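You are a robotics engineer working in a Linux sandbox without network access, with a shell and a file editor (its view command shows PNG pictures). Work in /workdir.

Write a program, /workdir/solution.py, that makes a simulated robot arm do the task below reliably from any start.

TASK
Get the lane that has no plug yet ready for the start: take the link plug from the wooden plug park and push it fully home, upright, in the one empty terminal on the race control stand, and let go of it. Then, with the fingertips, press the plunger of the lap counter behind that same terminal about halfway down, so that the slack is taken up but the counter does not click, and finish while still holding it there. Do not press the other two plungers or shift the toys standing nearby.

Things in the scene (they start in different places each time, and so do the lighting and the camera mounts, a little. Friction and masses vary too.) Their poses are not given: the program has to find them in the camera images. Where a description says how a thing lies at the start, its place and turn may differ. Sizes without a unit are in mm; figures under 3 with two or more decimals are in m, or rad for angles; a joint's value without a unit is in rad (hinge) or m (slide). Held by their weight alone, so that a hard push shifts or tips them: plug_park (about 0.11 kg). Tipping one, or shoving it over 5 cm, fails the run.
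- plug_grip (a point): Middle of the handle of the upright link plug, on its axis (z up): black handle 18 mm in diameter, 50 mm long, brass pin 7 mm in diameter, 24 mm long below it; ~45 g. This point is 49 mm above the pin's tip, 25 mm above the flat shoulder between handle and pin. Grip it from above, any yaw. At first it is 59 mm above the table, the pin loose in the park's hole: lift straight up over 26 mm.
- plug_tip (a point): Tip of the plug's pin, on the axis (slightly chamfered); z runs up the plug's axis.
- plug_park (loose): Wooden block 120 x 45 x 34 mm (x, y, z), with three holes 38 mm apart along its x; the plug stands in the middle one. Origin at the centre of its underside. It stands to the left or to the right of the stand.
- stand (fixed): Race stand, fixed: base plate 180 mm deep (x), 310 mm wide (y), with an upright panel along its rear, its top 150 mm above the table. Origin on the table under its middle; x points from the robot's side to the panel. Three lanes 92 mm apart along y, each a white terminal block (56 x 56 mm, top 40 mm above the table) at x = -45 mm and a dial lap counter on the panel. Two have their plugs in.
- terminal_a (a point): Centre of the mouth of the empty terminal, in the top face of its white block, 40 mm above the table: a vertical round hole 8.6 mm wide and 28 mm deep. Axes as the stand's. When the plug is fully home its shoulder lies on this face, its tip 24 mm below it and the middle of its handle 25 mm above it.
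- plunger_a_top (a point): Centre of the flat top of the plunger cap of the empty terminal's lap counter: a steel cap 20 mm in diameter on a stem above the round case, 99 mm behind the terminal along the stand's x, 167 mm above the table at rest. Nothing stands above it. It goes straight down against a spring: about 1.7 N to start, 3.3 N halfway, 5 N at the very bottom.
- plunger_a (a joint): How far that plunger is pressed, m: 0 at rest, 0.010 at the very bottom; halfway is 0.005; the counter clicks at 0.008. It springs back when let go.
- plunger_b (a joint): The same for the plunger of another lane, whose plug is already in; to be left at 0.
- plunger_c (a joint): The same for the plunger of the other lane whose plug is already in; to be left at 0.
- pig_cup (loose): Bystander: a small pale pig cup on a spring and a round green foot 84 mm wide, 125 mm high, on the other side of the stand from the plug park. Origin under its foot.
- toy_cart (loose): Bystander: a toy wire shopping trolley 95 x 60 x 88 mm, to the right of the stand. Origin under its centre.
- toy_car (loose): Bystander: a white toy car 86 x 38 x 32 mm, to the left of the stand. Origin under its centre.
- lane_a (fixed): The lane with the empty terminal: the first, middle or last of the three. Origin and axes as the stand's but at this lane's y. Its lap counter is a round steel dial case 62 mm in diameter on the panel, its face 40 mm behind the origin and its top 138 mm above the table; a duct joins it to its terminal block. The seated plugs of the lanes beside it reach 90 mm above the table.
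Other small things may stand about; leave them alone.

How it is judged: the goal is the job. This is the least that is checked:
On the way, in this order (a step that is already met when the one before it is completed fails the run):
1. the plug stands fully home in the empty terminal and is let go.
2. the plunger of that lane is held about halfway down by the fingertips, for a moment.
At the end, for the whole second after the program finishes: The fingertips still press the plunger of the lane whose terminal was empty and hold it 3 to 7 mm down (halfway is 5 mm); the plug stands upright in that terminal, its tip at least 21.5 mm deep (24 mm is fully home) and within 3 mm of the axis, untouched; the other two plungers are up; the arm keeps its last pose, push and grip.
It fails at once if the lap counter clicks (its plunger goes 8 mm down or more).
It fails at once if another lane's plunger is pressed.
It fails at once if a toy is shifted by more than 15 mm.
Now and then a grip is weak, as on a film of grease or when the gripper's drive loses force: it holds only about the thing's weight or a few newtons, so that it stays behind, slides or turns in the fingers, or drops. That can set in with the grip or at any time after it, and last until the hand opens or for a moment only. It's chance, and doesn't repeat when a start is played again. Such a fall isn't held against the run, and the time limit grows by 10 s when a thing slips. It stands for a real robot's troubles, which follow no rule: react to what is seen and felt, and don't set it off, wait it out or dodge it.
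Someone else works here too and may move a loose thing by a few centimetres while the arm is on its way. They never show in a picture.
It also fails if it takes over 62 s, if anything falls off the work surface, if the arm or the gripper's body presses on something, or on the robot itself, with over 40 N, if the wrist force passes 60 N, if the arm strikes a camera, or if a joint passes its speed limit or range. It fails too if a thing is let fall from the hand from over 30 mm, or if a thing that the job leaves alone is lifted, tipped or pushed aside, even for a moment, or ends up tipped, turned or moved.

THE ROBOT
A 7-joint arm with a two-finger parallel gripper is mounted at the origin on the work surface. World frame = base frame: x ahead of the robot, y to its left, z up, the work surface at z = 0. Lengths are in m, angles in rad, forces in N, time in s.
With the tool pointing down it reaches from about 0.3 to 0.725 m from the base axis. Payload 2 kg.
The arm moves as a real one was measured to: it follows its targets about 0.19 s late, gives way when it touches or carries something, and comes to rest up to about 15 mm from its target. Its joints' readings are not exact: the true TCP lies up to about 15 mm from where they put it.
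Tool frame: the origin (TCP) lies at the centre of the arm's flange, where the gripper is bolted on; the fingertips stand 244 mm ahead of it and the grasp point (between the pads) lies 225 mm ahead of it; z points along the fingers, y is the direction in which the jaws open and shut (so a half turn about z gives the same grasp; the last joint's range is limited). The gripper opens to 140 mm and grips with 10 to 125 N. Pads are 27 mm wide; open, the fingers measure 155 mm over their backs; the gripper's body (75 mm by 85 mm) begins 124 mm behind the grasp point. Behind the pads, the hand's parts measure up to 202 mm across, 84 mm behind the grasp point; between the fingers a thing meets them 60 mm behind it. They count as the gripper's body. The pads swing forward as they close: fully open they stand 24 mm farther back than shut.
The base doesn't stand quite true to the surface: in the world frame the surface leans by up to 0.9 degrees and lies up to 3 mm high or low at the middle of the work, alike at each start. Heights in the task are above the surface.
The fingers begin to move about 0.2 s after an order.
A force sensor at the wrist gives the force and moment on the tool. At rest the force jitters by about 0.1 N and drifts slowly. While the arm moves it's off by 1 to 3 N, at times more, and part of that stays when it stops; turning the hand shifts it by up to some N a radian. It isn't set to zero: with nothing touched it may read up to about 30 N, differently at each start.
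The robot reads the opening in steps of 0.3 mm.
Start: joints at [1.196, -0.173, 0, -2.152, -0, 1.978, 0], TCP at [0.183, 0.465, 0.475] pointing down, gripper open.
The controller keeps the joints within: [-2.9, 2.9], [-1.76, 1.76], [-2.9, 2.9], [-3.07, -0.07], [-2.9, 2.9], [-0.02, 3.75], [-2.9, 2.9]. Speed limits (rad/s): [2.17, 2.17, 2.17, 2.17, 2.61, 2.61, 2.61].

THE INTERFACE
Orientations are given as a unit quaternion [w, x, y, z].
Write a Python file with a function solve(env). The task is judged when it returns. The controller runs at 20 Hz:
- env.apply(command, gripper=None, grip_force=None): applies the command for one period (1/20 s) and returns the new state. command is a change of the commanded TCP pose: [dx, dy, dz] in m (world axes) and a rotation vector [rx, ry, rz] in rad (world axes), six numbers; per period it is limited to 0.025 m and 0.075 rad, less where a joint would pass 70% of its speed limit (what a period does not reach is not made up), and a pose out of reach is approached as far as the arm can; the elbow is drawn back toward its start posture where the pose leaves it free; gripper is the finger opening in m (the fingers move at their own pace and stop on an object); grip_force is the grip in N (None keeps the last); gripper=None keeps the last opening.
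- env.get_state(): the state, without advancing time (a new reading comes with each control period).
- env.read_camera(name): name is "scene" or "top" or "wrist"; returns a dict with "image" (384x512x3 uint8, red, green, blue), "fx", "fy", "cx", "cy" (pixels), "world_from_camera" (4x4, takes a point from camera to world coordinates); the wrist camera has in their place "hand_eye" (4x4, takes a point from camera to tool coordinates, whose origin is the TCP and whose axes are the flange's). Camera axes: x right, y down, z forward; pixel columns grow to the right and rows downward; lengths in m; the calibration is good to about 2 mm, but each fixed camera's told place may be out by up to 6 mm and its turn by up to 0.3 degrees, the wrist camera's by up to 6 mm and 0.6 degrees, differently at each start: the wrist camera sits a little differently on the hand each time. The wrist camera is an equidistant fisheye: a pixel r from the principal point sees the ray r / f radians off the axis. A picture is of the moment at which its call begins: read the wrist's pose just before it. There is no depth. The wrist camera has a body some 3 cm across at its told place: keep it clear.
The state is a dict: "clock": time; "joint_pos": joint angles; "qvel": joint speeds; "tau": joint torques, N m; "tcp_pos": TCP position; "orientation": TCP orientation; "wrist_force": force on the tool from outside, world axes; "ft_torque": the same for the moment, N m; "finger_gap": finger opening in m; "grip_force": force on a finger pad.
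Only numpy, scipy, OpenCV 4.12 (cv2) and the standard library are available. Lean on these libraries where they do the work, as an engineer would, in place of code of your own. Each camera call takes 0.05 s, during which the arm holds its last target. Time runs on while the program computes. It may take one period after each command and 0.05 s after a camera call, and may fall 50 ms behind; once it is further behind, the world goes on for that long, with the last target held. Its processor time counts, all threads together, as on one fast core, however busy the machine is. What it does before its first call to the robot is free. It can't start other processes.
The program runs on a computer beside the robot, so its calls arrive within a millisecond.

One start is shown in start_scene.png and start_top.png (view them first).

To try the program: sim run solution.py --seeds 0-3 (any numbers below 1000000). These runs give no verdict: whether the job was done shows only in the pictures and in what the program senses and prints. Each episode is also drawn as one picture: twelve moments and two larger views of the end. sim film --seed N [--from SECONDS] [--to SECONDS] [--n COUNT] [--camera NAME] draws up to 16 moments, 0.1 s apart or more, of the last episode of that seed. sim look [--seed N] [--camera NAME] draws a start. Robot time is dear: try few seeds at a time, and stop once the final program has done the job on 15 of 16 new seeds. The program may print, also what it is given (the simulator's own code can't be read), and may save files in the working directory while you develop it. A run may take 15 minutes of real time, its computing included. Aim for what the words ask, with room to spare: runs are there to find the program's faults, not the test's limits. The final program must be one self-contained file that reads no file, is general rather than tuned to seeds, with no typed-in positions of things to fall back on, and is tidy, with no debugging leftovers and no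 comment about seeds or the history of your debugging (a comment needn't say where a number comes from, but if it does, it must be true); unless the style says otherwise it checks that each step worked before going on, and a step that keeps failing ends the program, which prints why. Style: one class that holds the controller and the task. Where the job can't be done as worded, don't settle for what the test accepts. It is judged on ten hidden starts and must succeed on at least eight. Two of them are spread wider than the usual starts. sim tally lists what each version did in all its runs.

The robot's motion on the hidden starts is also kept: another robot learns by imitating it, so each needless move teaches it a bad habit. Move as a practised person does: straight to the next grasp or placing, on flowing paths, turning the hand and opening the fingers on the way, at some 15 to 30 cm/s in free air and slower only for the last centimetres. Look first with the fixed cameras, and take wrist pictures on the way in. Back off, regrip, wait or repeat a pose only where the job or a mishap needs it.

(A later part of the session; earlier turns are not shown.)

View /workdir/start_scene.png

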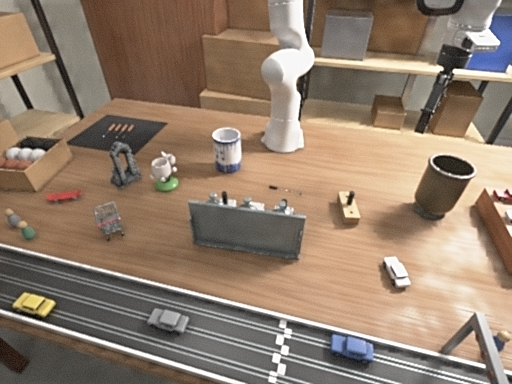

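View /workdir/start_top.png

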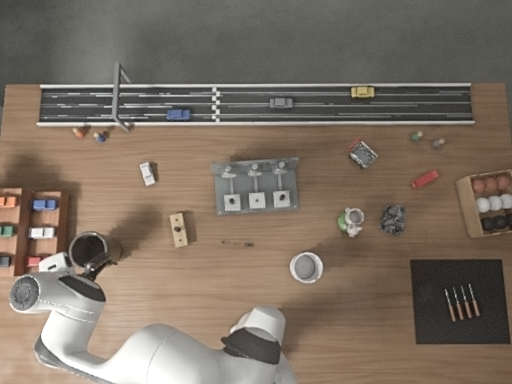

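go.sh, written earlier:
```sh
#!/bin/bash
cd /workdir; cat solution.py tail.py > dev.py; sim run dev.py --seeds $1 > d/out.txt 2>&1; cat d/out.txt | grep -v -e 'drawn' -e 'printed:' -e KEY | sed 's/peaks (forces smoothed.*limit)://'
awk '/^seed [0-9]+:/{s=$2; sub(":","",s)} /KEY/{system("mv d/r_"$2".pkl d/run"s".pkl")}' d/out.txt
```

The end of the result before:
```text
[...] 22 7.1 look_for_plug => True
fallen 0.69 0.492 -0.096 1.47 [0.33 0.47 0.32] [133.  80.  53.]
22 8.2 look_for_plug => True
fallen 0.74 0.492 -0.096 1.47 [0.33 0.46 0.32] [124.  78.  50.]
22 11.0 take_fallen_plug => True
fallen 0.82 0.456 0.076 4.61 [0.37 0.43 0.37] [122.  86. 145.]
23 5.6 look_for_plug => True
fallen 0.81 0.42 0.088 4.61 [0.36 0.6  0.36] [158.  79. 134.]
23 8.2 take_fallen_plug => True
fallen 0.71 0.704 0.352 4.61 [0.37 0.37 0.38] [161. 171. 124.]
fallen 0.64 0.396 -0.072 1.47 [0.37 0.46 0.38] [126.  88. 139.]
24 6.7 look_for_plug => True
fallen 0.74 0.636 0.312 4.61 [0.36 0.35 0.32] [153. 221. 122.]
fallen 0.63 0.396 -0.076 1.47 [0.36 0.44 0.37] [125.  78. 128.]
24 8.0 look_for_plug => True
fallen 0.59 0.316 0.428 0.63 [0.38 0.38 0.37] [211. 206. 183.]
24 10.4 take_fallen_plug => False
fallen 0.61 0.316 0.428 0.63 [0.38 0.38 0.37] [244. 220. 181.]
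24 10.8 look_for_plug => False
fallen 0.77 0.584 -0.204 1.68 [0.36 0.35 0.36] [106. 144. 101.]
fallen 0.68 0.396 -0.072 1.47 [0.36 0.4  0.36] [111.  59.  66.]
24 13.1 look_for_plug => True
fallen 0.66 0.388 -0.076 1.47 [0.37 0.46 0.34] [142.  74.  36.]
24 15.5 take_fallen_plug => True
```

```bash
cd /workdir && cat -n solution.py | sed -n 1,460p
```

```bash
cd /workdir && cat -n solution.py | sed -n 460,920p
```

```bash
cd /workdir && cat go.sh tail.py drop.py dcfg.py; cat an.py; sim tally
```

```text
     1	"""Seat the link plug in the empty terminal, then hold that lane's plunger half down.
     2	
     3	The top camera gives rough places. The wrist camera, calibrated on the finger pads, then tracks
     4	the park, the stand and the held plug by fitting their outlines while the hand moves in.
     5	"""
     6	import functools
     7	import itertools
     8	from collections import deque
     9	
    10	import cv2
    11	import numpy as np
    12	from numpy.linalg import inv, norm
    13	from scipy.ndimage import binary_dilation
    14	from scipy.spatial.transform import Rotation
    15	
    16	MM = 0.001
    17	PERIOD = 0.05
    18	UP = np.array([0.0, 0.0, 1.0])
    19	LEVEL = np.array([1.0, 1.0, 0.0])
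    20	FLIP = np.diag([1.0, -1.0, -1.0])  # axes of an upright thing <-> axes of a tool pointing down
    21	
    22	# The arm's links (length, depth, quarter turns of twist), its springs, and the joint friction to make up for.
    23	ARM_LINKS = [(0, 0.333, 0), (0, 0, -1), (0, 0.316, 1), (0.0825, 0, 1), (-0.0825, 0.384, -1), (0, 0, 1), (0.088, 0, 1)]
    24	FLANGE_DEPTH = 0.107
    25	JOINT_SPRINGS = np.diag([30, 24, 30, 22.5, 34, 26, 10])
    26	FLANGE_SPRINGS = np.diag([430, 430, 430, 13, 13, 13])
    27	FRICTION_TORQUES = np.array([0.12, 0.95, 0.16, 0.75, 0.5, 0.75, 0.0])
    28	
    29	FINGERTIP = np.array([0.0, 0.0, 0.244])  # tool frame, fingers shut
    30	PAD_CORNER = np.array([-0.0135, 0.0, 0.244])  # on the camera's side
    31	GRASP_POINT = np.array([0.0, 0.0, 0.225])
    32	
    33	# Origins: the plug's at its shoulder, the park's and the stand's at the mouth of the plug's hole.
    34	PARK_TOP, TERMINAL_TOP, LANE_PITCH = 0.034, 0.040, 0.092
    35	PIN_LENGTH, HANDLE_MIDDLE, HANDLE_RADIUS = 0.024, 0.025, 0.009
    36	PLUNGER_TOP = np.array([0.099, 0.0, 0.127])
    37	HALF_STROKE = 0.005
    38	SPRING_PRELOAD, SPRING_RATE = 1.7, 330.0  # of the plunger: N, N/m
    39	
    40	# Where the pin is aimed, try after try. A pushed arm creeps forward, so the first aims lie a little short.
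    41	PIN_AIMS = MM * np.array([(-0.2, 0, 0), (-0.6, 0, 0), (-2, 0, 0), (1.6, 0, 0), (0, 1.8, 0), (0, -1.8, 0),
    42	                          (-3.6, 0, 0), (3.2, 0, 0), (-5.2, 0, 0), (4.8, 0, 0)])
    43	
    44	# How a part of a model differs from what lies behind it; a COVER only hides other parts.
    45	# A RIB is a thin dark ring, of which the near side is used.
    46	BRIGHT, DARK, GREY, RIB, COVER = "bright", "dark", "grey", "rib", "cover"
    47	
    48	
    49	# ---------------------------------------------------------------- geometry
    50	
    51	def frame(rotation=np.eye(3), origin=(0, 0, 0)):
    52	    pose = np.eye(4)
    53	    pose[:3, :3], pose[:3, 3] = rotation, origin
    54	    return pose
    55	
    56	
    57	def carry(pose, points):
    58	    return points @ pose[:3, :3].T + pose[:3, 3]
    59	
    60	
    61	def turn(vector):
    62	    return cv2.Rodrigues(np.asarray(vector, float))[0]
    63	
    64	
    65	def turn_vector(rotation):
    66	    return Rotation.from_matrix(rotation).as_rotvec()
    67	
    68	
    69	def align(axis, target):
    70	    """The shortest rotation that takes one direction to another."""
    71	    return Rotation.align_vectors(target, axis)[0].as_matrix()
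    72	
    73	
    74	def limit(vector, size):
    75	    return vector * min(1.0, size / (norm(vector) + 1e-12))
    76	
    77	
    78	def pin_tip(plug):
    79	    return carry(plug, -PIN_LENGTH * UP)
    80	
    81	
    82	def swing(angle):
    83	    """A turn of the plug about the jaws' axis through the middle of its handle."""
    84	    return frame(turn((0, angle, 0)), HANDLE_MIDDLE * UP) @ frame(origin=-HANDLE_MIDDLE * UP)
    85	
    86	
    87	def plunger_contact(heights, forces):
    88	    """The height of the cap's top and the sensor's zero that best explain the forces felt on the way down."""
    89	    tops = np.linspace(-0.007, 0.007, 141)
    90	    depths = tops[:, None] - heights
    91	    zeros = forces - (SPRING_PRELOAD + SPRING_RATE * depths) * np.clip(depths / 0.0005, 0, 1)
    92	    best = np.argmin(zeros.var(1) * len(forces) / 0.4 ** 2 + (tops / 0.002) ** 2)
    93	    return tops[best], zeros[best].mean()
    94	
    95	
    96	def arm_jacobian(joints):
    97	    """Flange velocity and spin per joint speed."""
    98	    pose, axes, pivots = np.eye(4), [], []
    99	    for (length, depth, twist), angle in zip(ARM_LINKS, joints):
   100	        pose = pose @ frame(turn((twist * np.pi / 2, 0, 0)), (length, 0, 0)) @ frame(turn(angle * UP), depth * UP)
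   101	        axes.append(pose[:3, 2])
   102	        pivots.append(pose[:3, 3])
   103	    flange = carry(pose, FLANGE_DEPTH * UP)
   104	    return np.hstack([np.cross(axes, flange - pivots), axes]).T
   105	
   106	
   107	# ---------------------------------------------------------------- models: convex parts, front to back
   108	
   109	def box(xs, ys, zs):
   110	    return MM * np.array(list(itertools.product(xs, ys, zs)), float)
   111	
   112	
   113	def cylinder(x, y, radius, zs):
   114	    angles = np.linspace(0, 2 * np.pi, 24, endpoint=False)
   115	    return MM * np.array([(x + radius * np.cos(a), y + radius * np.sin(a), z) for z in zs for a in angles])
   116	
   117	
   118	def handle(y=0):
   119	    return np.vstack([cylinder(0, y, 8.0, (0, 50)), cylinder(0, y, 8.6, (12, 36))])
   120	
   121	
   122	def fingertip_reach(gap):
   123	    """How far the fingertips stand ahead of the flange; they swing back as the jaws open."""
   124	    return 0.144 + np.sqrt(0.1 ** 2 - (gap / 2 - 0.005) ** 2)
   125	
   126	
   127	def hand_model(gap):
   128	    half, tip = gap / 2 / MM, fingertip_reach(gap) / MM
   129	    links = [np.vstack([box((-17, 17), (side * (half + 3), side * (half + 18)), [tip - 64]),
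   130	                        box((-14, 14), [side * (half + 36)], [tip - 70]),
   131	                        box((-18, 18), (side * 7, side * 70), [100])]) for side in (-1, 1)]
   132	    links.append(box((-9, 37), (-45, 45), (95, 101)))
   133	    pads = [box((-12.8, 12.8), (side * half, side * (half + 6.5)), (tip - 65, tip)) for side in (-1, 1)]
   134	    return [(link, COVER) for link in links] + [(pad, DARK) for pad in pads]
   135	
   136	
   137	@functools.cache
   138	def stand_model(lane):
   139	    ys = [LANE_PITCH / MM * (k - lane) for k in (-1, 0, 1)]
   140	    sides = (ys[1] - 154.7, ys[1] + 154.7)
   141	    panel, plate = box((85, 140), sides, (-40, 125)), box((-40, 135), sides, (-40, -34))
   142	    ducts = [box((31, 90), (y - 6, y + 6), (-34, -24)) for y in ys]
   143	    screws = [cylinder(x, y + dy, 2.5, [0]) for y in ys for x in (-22, 22) for dy in (-22, 22)]
   144	    blocks = [box((-28, 28), (y - 28, y + 28), zs) for y in ys for zs in ([0], (-34, 0))]
   145	    return ([(panel, COVER)] + [(handle(y), DARK) for y in ys if y] + [(duct, COVER) for duct in ducts]
   146	            + [(cylinder(0, 0, 7.6, [0]), RIB), (cylinder(0, 0, 4.3, [0]), DARK)] + [(screw, DARK) for screw in screws]
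   147	            + [(block, BRIGHT) for block in blocks] + [(plate, GREY)])
   148	
   149	
   150	PLUG_MODEL = [(cylinder(0, 0, 8.0, [z]), RIB) for z in range(12, 37, 6)] + [(handle(), DARK)]
   151	
   152	
   153	def park_model(eye):
   154	    """The top face, less those edges beyond which a side face of like colour shows to the eye."""
   155	    xs, ys, zs = (-60, 60), (-22.5, 22.5), (-34, 0)
   156	    sides = ([box([x], ys, zs) for x in xs if eye[0] / MM / x > 1]
   157	             + [box(xs, [y], zs) for y in ys if eye[1] / MM / y > 1])
   158	    holes = [cylinder(x, 0, 4.3, [0]) for x in (-38, 38)]
   159	    return (PLUG_MODEL + [(hole, DARK) for hole in holes] + [(side, COVER) for side in sides]
   160	            + [(box(xs, ys, [0]), BRIGHT)])
   161	
   162	
   163	# ---------------------------------------------------------------- outline fitting
   164	# A view is a camera reading with some derived images. "seen" is a pose in its camera's frame.
   165	
   166	def prepare(view):
   167	    image = view["image"].astype(np.float32)
   168	    light = cv2.cvtColor(image, cv2.COLOR_RGB2GRAY)
   169	    view.update({BRIGHT: light, DARK: -light, RIB: light, GREY: image[..., 2] - image[..., 0],
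   170	                 "hidden": np.zeros(light.shape, np.uint8)})
   171	    return view
   172	
   173	
   174	def project(view, local):
   175	    r = np.hypot(local[..., 0], local[..., 1]) + 1e-12
   176	    scale = np.arctan2(r, local[..., 2]) / r if "hand_eye" in view else 1 / local[..., 2]
   177	    return local[..., :2] * scale[..., None] * (view["fx"], view["fy"]) + (view["cx"], view["cy"])
   178	
   179	
   180	def ray(view, pixel):
   181	    offset = (pixel - (view["cx"], view["cy"])) / (view["fx"], view["fy"])
   182	    r = norm(offset) + 1e-12
   183	    angle = r if "hand_eye" in view else np.arctan(r)
   184	    return np.append(offset / r * np.sin(angle), np.cos(angle))
   185	
   186	
   187	def sample(image, pixels):
   188	    return cv2.remap(image, pixels.astype(np.float32), None, cv2.INTER_LINEAR, borderMode=cv2.BORDER_REPLICATE)
   189	
   190	
   191	def silhouette(view, local):
   192	    """Points a few pixels apart round the outline of a convex part."""
   193	    flat = local[:, :2] / np.maximum(local[:, 2:], 0.01)
   194	    hull = cv2.convexHull(flat.astype(np.float32), returnPoints=False)[:, 0]
   195	    corners = local[np.append(hull, hull[0])]
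   196	    along = np.append(0, np.cumsum(norm(np.diff(project(view, corners), axis=0), axis=1)))
   197	    at = np.linspace(0, along[-1], int(np.clip(along[-1] / 2, 12, 120)), endpoint=False)
   198	    return np.column_stack([np.interp(at, along, c) for c in corners.T])
   199	
   200	
   201	def cover(mask, pixels):
   202	    polygon = [np.int32(np.round(pixels))]
   203	    cv2.fillPoly(mask, polygon, 1)
   204	    cv2.polylines(mask, polygon, True, 1, 3)
   205	
   206	
   207	def hide(view, model, seen):
   208	    for corners, _ in model:
   209	        cover(view["hidden"], project(view, silhouette(view, carry(seen, corners))))
   210	
   211	
   212	def outline(view, model, seen):
   213	    """The visible outline points of a model, their outward image normals and their kinds."""
   214	    hidden = view["hidden"].copy()
   215	    points, normals, kinds = [], [], []
   216	    for corners, kind in model:
   217	        local = silhouette(view, carry(seen, corners))
   218	        pixels = project(view, local)
   219	        if kind != COVER:
   220	            ahead = np.roll(pixels, -1, 0) - pixels
   221	            ahead /= norm(ahead, axis=1, keepdims=True) + 1e-9
   222	            tangent = ahead + np.roll(ahead, 1, 0)
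   223	            size = norm(tangent, axis=1)  # 2 along a straight edge, less at a corner
   224	            u, v = np.int32(np.round(pixels)).T
   225	            keep = (size > 1.9) & (u > 4) & (v > 4) & (u < hidden.shape[1] - 5) & (v < hidden.shape[0] - 5)
   226	            keep[keep] = hidden[v[keep], u[keep]] == 0
   227	            if kind == RIB:
   228	                spokes, sight = local - local.mean(0), local.mean(0)
   229	                facing = -spokes @ sight
   230	                keep &= facing > 0.7 * facing.max()
   231	            points.append(local[keep])
   232	            normals.append(tangent[keep, ::-1] * (-1, 1) / size[keep, None])
   233	            kinds += [kind] * keep.sum()
   234	        if kind != RIB:
   235	            cover(hidden, pixels)
   236	    return np.vstack(points), np.vstack(normals), np.array(kinds)
   237	
   238	
   239	def find_edges(view, pixels, normals, kinds, reach):
   240	    """Offset along each normal to the steepest edge of the right kind, and a weight for it."""
   241	    steps = np.arange(-reach - 1.5, reach + 1.6, 0.5)
   242	    lines = pixels[:, None] + steps[:, None] * normals[:, None]
   243	    profile = np.zeros(lines.shape[:2], np.float32)
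   244	    for kind in set(kinds):
   245	        profile[kinds == kind] = sample(view[kind], lines[kinds == kind])
   246	    slope = cv2.filter2D(profile, -1, np.float32([[-1, -1.5, 0, 1.5, 1]]) / 3.5)[:, 2:-2]
   247	    line = cv2.filter2D(profile, -1, np.float32([[1, 0, 0, -2, 0, 0, 1]]) / 2)[:, 2:-2]
   248	    slope[kinds == RIB] = (line * (abs(steps[2:-2]) <= 1.5))[kinds == RIB]
   249	    peak = slope[:, 1:-1].argmax(1) + 1
   250	    a, b, c = (slope[np.arange(len(peak)), peak + k] for k in (-1, 0, 1))
   251	    found = (b >= a) & (b >= c) & (b > 5)
   252	    offset = steps[peak + 2] + 0.25 * (a - c) / np.minimum(a - 2 * b + c, -1e-6)
   253	    return offset * found, found * np.minimum(b / 20, 1)
   254	
   255	
   256	def slide(view, model, seen, reach):
   257	    """Shift a model across the picture, by up to reach pixels, to where its outline matches best."""
   258	    points, normals, kinds = outline(view, model, seen)
   259	    if len(points) < 15:
   260	        return 0.0, seen
   261	    pixels = np.int32(np.round(project(view, points)))
   262	    (left, top), (width, height) = pixels.min(0), np.ptp(pixels, axis=0) + 1
   263	    area = np.s_[top:top + height + 2 * reach, left:left + width + 2 * reach]
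   264	    visible = 1 - np.pad(view["hidden"], reach, "edge")[area][..., None]
   265	    match = np.zeros((2 * reach + 1, 2 * reach + 1), np.float32)
   266	    for channel, sign in ((BRIGHT, 1 * (kinds == BRIGHT) - (kinds == DARK)), (GREY, kinds == GREY)):
   267	        if sign.any():
   268	            template = np.zeros((height, width, 2), np.float32)
   269	            template[pixels[:, 1] - top, pixels[:, 0] - left] = normals * sign[:, None]
   270	            image = cv2.GaussianBlur(np.pad(view[channel], reach, "edge")[area], None, 1.5)
   271	            slope = np.dstack(np.gradient(image)[::-1])
   272	            slope *= visible / (norm(slope, axis=2, keepdims=True) + 5)
   273	            match += cv2.matchTemplate(slope, template, cv2.TM_CCORR)
   274	    _, score, _, at = cv2.minMaxLoc(match)
   275	    centre = points.mean(0)
   276	    shift = ray(view, project(view, centre) + at - reach) * norm(centre) - centre
   277	    return score / len(pixels), frame(origin=shift) @ seen
   278	
   279	
   280	def fit(view, model, seen, prior, spread, reaches=(5, 3, 2)):
   281	    """Refine a pose on the picture's edges; returns the share of the outline found, and the pose.
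   282	
   283	    spread is how far the pose may stray from the prior along and about the model's axes.
   284	    A seventh unknown takes up the glare by which bright things look larger than they are.
   285	    """
   286	    stiffness = np.diag(1 / np.square([*spread, 0.15]))
   287	    for reach in reaches:
   288	        points, normals, kinds = outline(view, model, seen)
   289	        if len(points) < 20:
   290	            return 0.0, seen
   291	        pixels = project(view, points)
   292	        offset, strength = find_edges(view, pixels, normals, kinds, reach)
   293	        axes = seen[:3, :3].T
   294	        motions = [*axes, *(np.cross(axis, points - seen[:3, 3]) for axis in axes)]
   295	        slopes = [((project(view, points + 1e-5 * m) - pixels) * normals).sum(1) / 1e-5 for m in motions]
   296	        jacobian = np.column_stack(slopes + [1.0 * (kinds == DARK) - (kinds == BRIGHT)])
   297	        away = inv(seen) @ prior
   298	        pull = stiffness @ np.r_[away[:3, 3], turn_vector(away[:3, :3]), 0]
   299	        miss = offset
   300	        for width in np.geomspace(reach / 2, 0.5, 5):
   301	            weighted = jacobian.T * (2 * strength / (1 + (miss / width) ** 2))
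   302	            step = np.linalg.solve(weighted @ jacobian + stiffness, weighted @ offset + pull)
   303	            miss = offset - jacobian @ step
   304	        seen = seen @ frame(turn(step[3:6]), step[:3])
   305	    return np.mean((strength > 0) & (abs(miss) < 0.8)), seen
   306	
   307	
   308	# ---------------------------------------------------------------- search on a plan of the table
   309	
   310	CELL = 0.004
   311	PLAN_X, PLAN_Y = np.meshgrid(np.arange(0.2, 0.8, CELL), np.arange(-0.6, 0.6, CELL))
   312	
   313	
   314	def plan_pixels(view, height):
   315	    """Where the plan's cells appear in a picture if they lie at a given height."""
   316	    return project(view, carry(view["camera_from_world"], np.dstack([PLAN_X, PLAN_Y, np.full_like(PLAN_X, height)])))
   317	
   318	
   319	def plan_cell(points):
   320	    return (points[..., :2] - (PLAN_X[0, 0], PLAN_Y[0, 0])) / CELL
   321	
   322	
   323	def footprint(pose, half_length, half_width):
   324	    local = carry(inv(pose), np.dstack([PLAN_X, PLAN_Y, np.full_like(PLAN_X, pose[2, 3])])) / MM
   325	    return (abs(local[..., 0]) < half_length) & (abs(local[..., 1]) < half_width)
   326	
   327	
   328	def soft(distance):
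   329	    return np.clip(distance / CELL + 0.5, 0, 1)
   330	
   331	
   332	def row_pattern(x, y):
   333	    """Three white blocks in a row, whatever stands on them."""
   334	    lane_y = y - LANE_PITCH * np.clip(np.round(y / LANE_PITCH), -1, 1)
   335	    blocks = soft(0.028 - abs(x)) * soft(0.028 - abs(lane_y))
   336	    return blocks, soft(0.04 - abs(x)) * soft(0.145 - abs(y)) * soft(np.hypot(x, lane_y) - 0.02)
   337	
   338	
   339	def park_pattern(x, y):
   340	    """A pale bar with a dark plug between two holes."""
   341	    bar = soft(0.06 - abs(x)) * soft(0.0225 - abs(y))
   342	    dark = 2 * soft(0.011 - np.hypot(x, y)) + soft(0.005 - np.hypot(abs(x) - 0.038, y))
   343	    return bar - dark, soft(0.068 - abs(x)) * soft(0.03 - abs(y))
   344	
   345	
   346	def lying_pattern(x, y):
   347	    """In yellowness: the black handle of a lying plug, with the brass pin towards -x."""
   348	    black, brass = soft(0.025 - abs(x)) * soft(0.009 - abs(y)), soft(0.011 - abs(x + 0.038)) * soft(0.0035 - abs(y))
   349	    return 0.6 * brass - black, soft(0.041 - abs(x + 0.012)) * soft(0.016 - abs(y))
   350	
   351	
   352	def best_match(light, penalty, pattern, radius, yaws):
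   353	    """Score, place and yaw of the best normalised correlation with a masked pattern."""
   354	    n = int(radius / CELL)
   355	    u, v = np.meshgrid(*[CELL * np.arange(-n, n + 1)] * 2)
   356	    planes = np.dstack([light, light ** 2, penalty]).astype(np.float32)
   357	    matches = []
   358	    for yaw in yaws:
   359	        shape, mask = pattern(np.cos(yaw) * u + np.sin(yaw) * v, np.cos(yaw) * v - np.sin(yaw) * u)
   360	        mask /= mask.sum()
   361	        shape -= (shape * mask).sum()
   362	        shape /= np.sqrt((shape ** 2 * mask).sum())
   363	        mean, square, cost = cv2.split(cv2.filter2D(planes, -1, mask))
   364	        score = cv2.filter2D(light, -1, shape * mask) / np.sqrt(abs(square - mean ** 2) + 0.001) - cost
   365	        at = score.argmax()
   366	        matches.append((score.flat[at], PLAN_X.flat[at], PLAN_Y.flat[at], yaw))
   367	    return max(matches)
   368	
   369	
   370	# ---------------------------------------------------------------- the robot and its task
   371	
   372	class PlugAndPress:
   373	    CRUISE = 0.28  # m/s
   374	    LAG = 0.195  # s by which the arm follows its targets
   375	    GRIP = 50.0  # N
   376	    OPENING = 0.05
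   377	
   378	    def __init__(self, env):
   379	        self.env = env
   380	        self.state = env.get_state()
   381	        self.commanded = self.tool
   382	        # The planned motion of the fingertip point, and what the servo adds to overcome joint friction.
   383	        self.place, self.attitude = self.where(FINGERTIP), self.tool[:3, :3]
   384	        self.velocity, self.spin = np.zeros(3), np.zeros(3)
   385	        self.plan_time = self.clock
   386	        self.trail = deque([(self.clock, *self.place)], maxlen=12)
   387	        self.trim, self.tilt_trim = np.zeros(3), np.zeros(3)
   388	        self.error, self.joint_ways = np.zeros(3), np.zeros(7)
   389	        self.forces = deque([self.state["wrist_force"][2]], maxlen=8)  # the latest upward forces on the tool
   390	        self.opening = self.state["finger_gap"]
   391	        self.picture_time = self.clock
   392	        self.camera_from_tool = None
   393	        self.stand = self.park = self.fallen = None  # poses in the world
   394	        self.plug = None  # pose in the tool frame
   395	        self.plug_share = 0.0  # how much of the held plug's outline is usually found
   396	        self.grip_faltered = False
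   397	        self.stand_seen_at = -np.inf
   398	        self.lane = None  # the empty one: -1, 0 or 1 along the stand's y
   399	        self.clutter = None  # where other things stood at first, on the plan of the table
   400	        self.lean = np.eye(3)  # turns the stand's x to the side that the hand leans to, if it leans
   401	
   402	    # ------------------------------------------------------------ sensing
   403	
   404	    @property
   405	    def clock(self):
   406	        return self.state["clock"]
   407	
   408	    @property
   409	    def tool(self):
   410	        rotation = Rotation.from_quat(self.state["orientation"], scalar_first=True)
   411	        return frame(rotation.as_matrix(), self.state["tcp_pos"])
   412	
   413	    def where(self, point):
   414	        return carry(self.tool, point)
   415	
   416	    @property
   417	    def holding(self):
   418	        return 0.01 < self.state["finger_gap"] < 0.024
   419	
   420	    @property
   421	    def stand_in_sight(self):
   422	        return self.clock < self.stand_seen_at + 0.7
   423	
   424	    def picture_due(self):
   425	        return self.clock > self.picture_time + 0.17
   426	
   427	    def wrist_picture(self):
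   428	        self.state = self.env.get_state()
   429	        self.picture_time = self.clock
   430	        view = prepare(self.env.read_camera("wrist"))
   431	        view["camera_from_world"] = self.camera_from_tool @ inv(self.tool)
   432	        hide(view, hand_model(self.state["finger_gap"]), self.camera_from_tool)
   433	        return view
   434	
   435	    def survey(self):
   436	        """Find the stand, its empty lane and the park in the top picture."""
   437	        view = self.env.read_camera("top")
   438	        view["camera_from_world"] = inv(view["world_from_camera"])
   439	        image = sample(view["image"], plan_pixels(view, TERMINAL_TOP)).astype(np.float32)
   440	        light, warmth = np.log(image.mean(2) + 8), (image[..., 0] - image[..., 2]) / (image.sum(2) + 20)
   441	        score, x, y, yaw = best_match(light, 4 * warmth, row_pattern, 0.16, np.radians(np.arange(-45, 46, 5)))
   442	        if score < 0.4:
   443	            raise RuntimeError("the stand is not in the top picture")
   444	        row = frame(turn(yaw * UP), (x, y, TERMINAL_TOP))
   445	        contrast = {}
   446	        for lane in (-1, 0, 1):
   447	            cell = plan_cell(carry(row, np.array([0, lane * LANE_PITCH, 0])))
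   448	            contrast[lane] = np.ptp(np.percentile(cv2.getRectSubPix(light, (9, 9), tuple(cell)), (10, 90)))
   449	        self.lane = min(contrast, key=contrast.get)
   450	        self.stand = row @ frame(origin=(0, self.lane * LANE_PITCH, 0))
   451	        score, x, y, yaw = best_match(light, warmth < 0.06, park_pattern, 0.076, np.radians(np.arange(-90, 90, 10)))
   452	        if score < 0.45:
   453	            raise RuntimeError("the plug park is not in the top picture")
   454	        self.park = frame(turn(yaw * UP), (x, y, PARK_TOP))
   455	        self.clutter = ((warmth < 0.07) | (light < cv2.blur(light, (7, 7)) - 0.2)) & ~self.fixtures(margin=25)
   456	
   457	    def calibrate_wrist_camera(self):
   458	        """Correct the told camera mount so that the open pads appear where they are."""
   459	        view = prepare(self.env.read_camera("wrist"))
   460	        told, model = inv(view["hand_eye"]), hand_model(self.state["finger_gap"])
```

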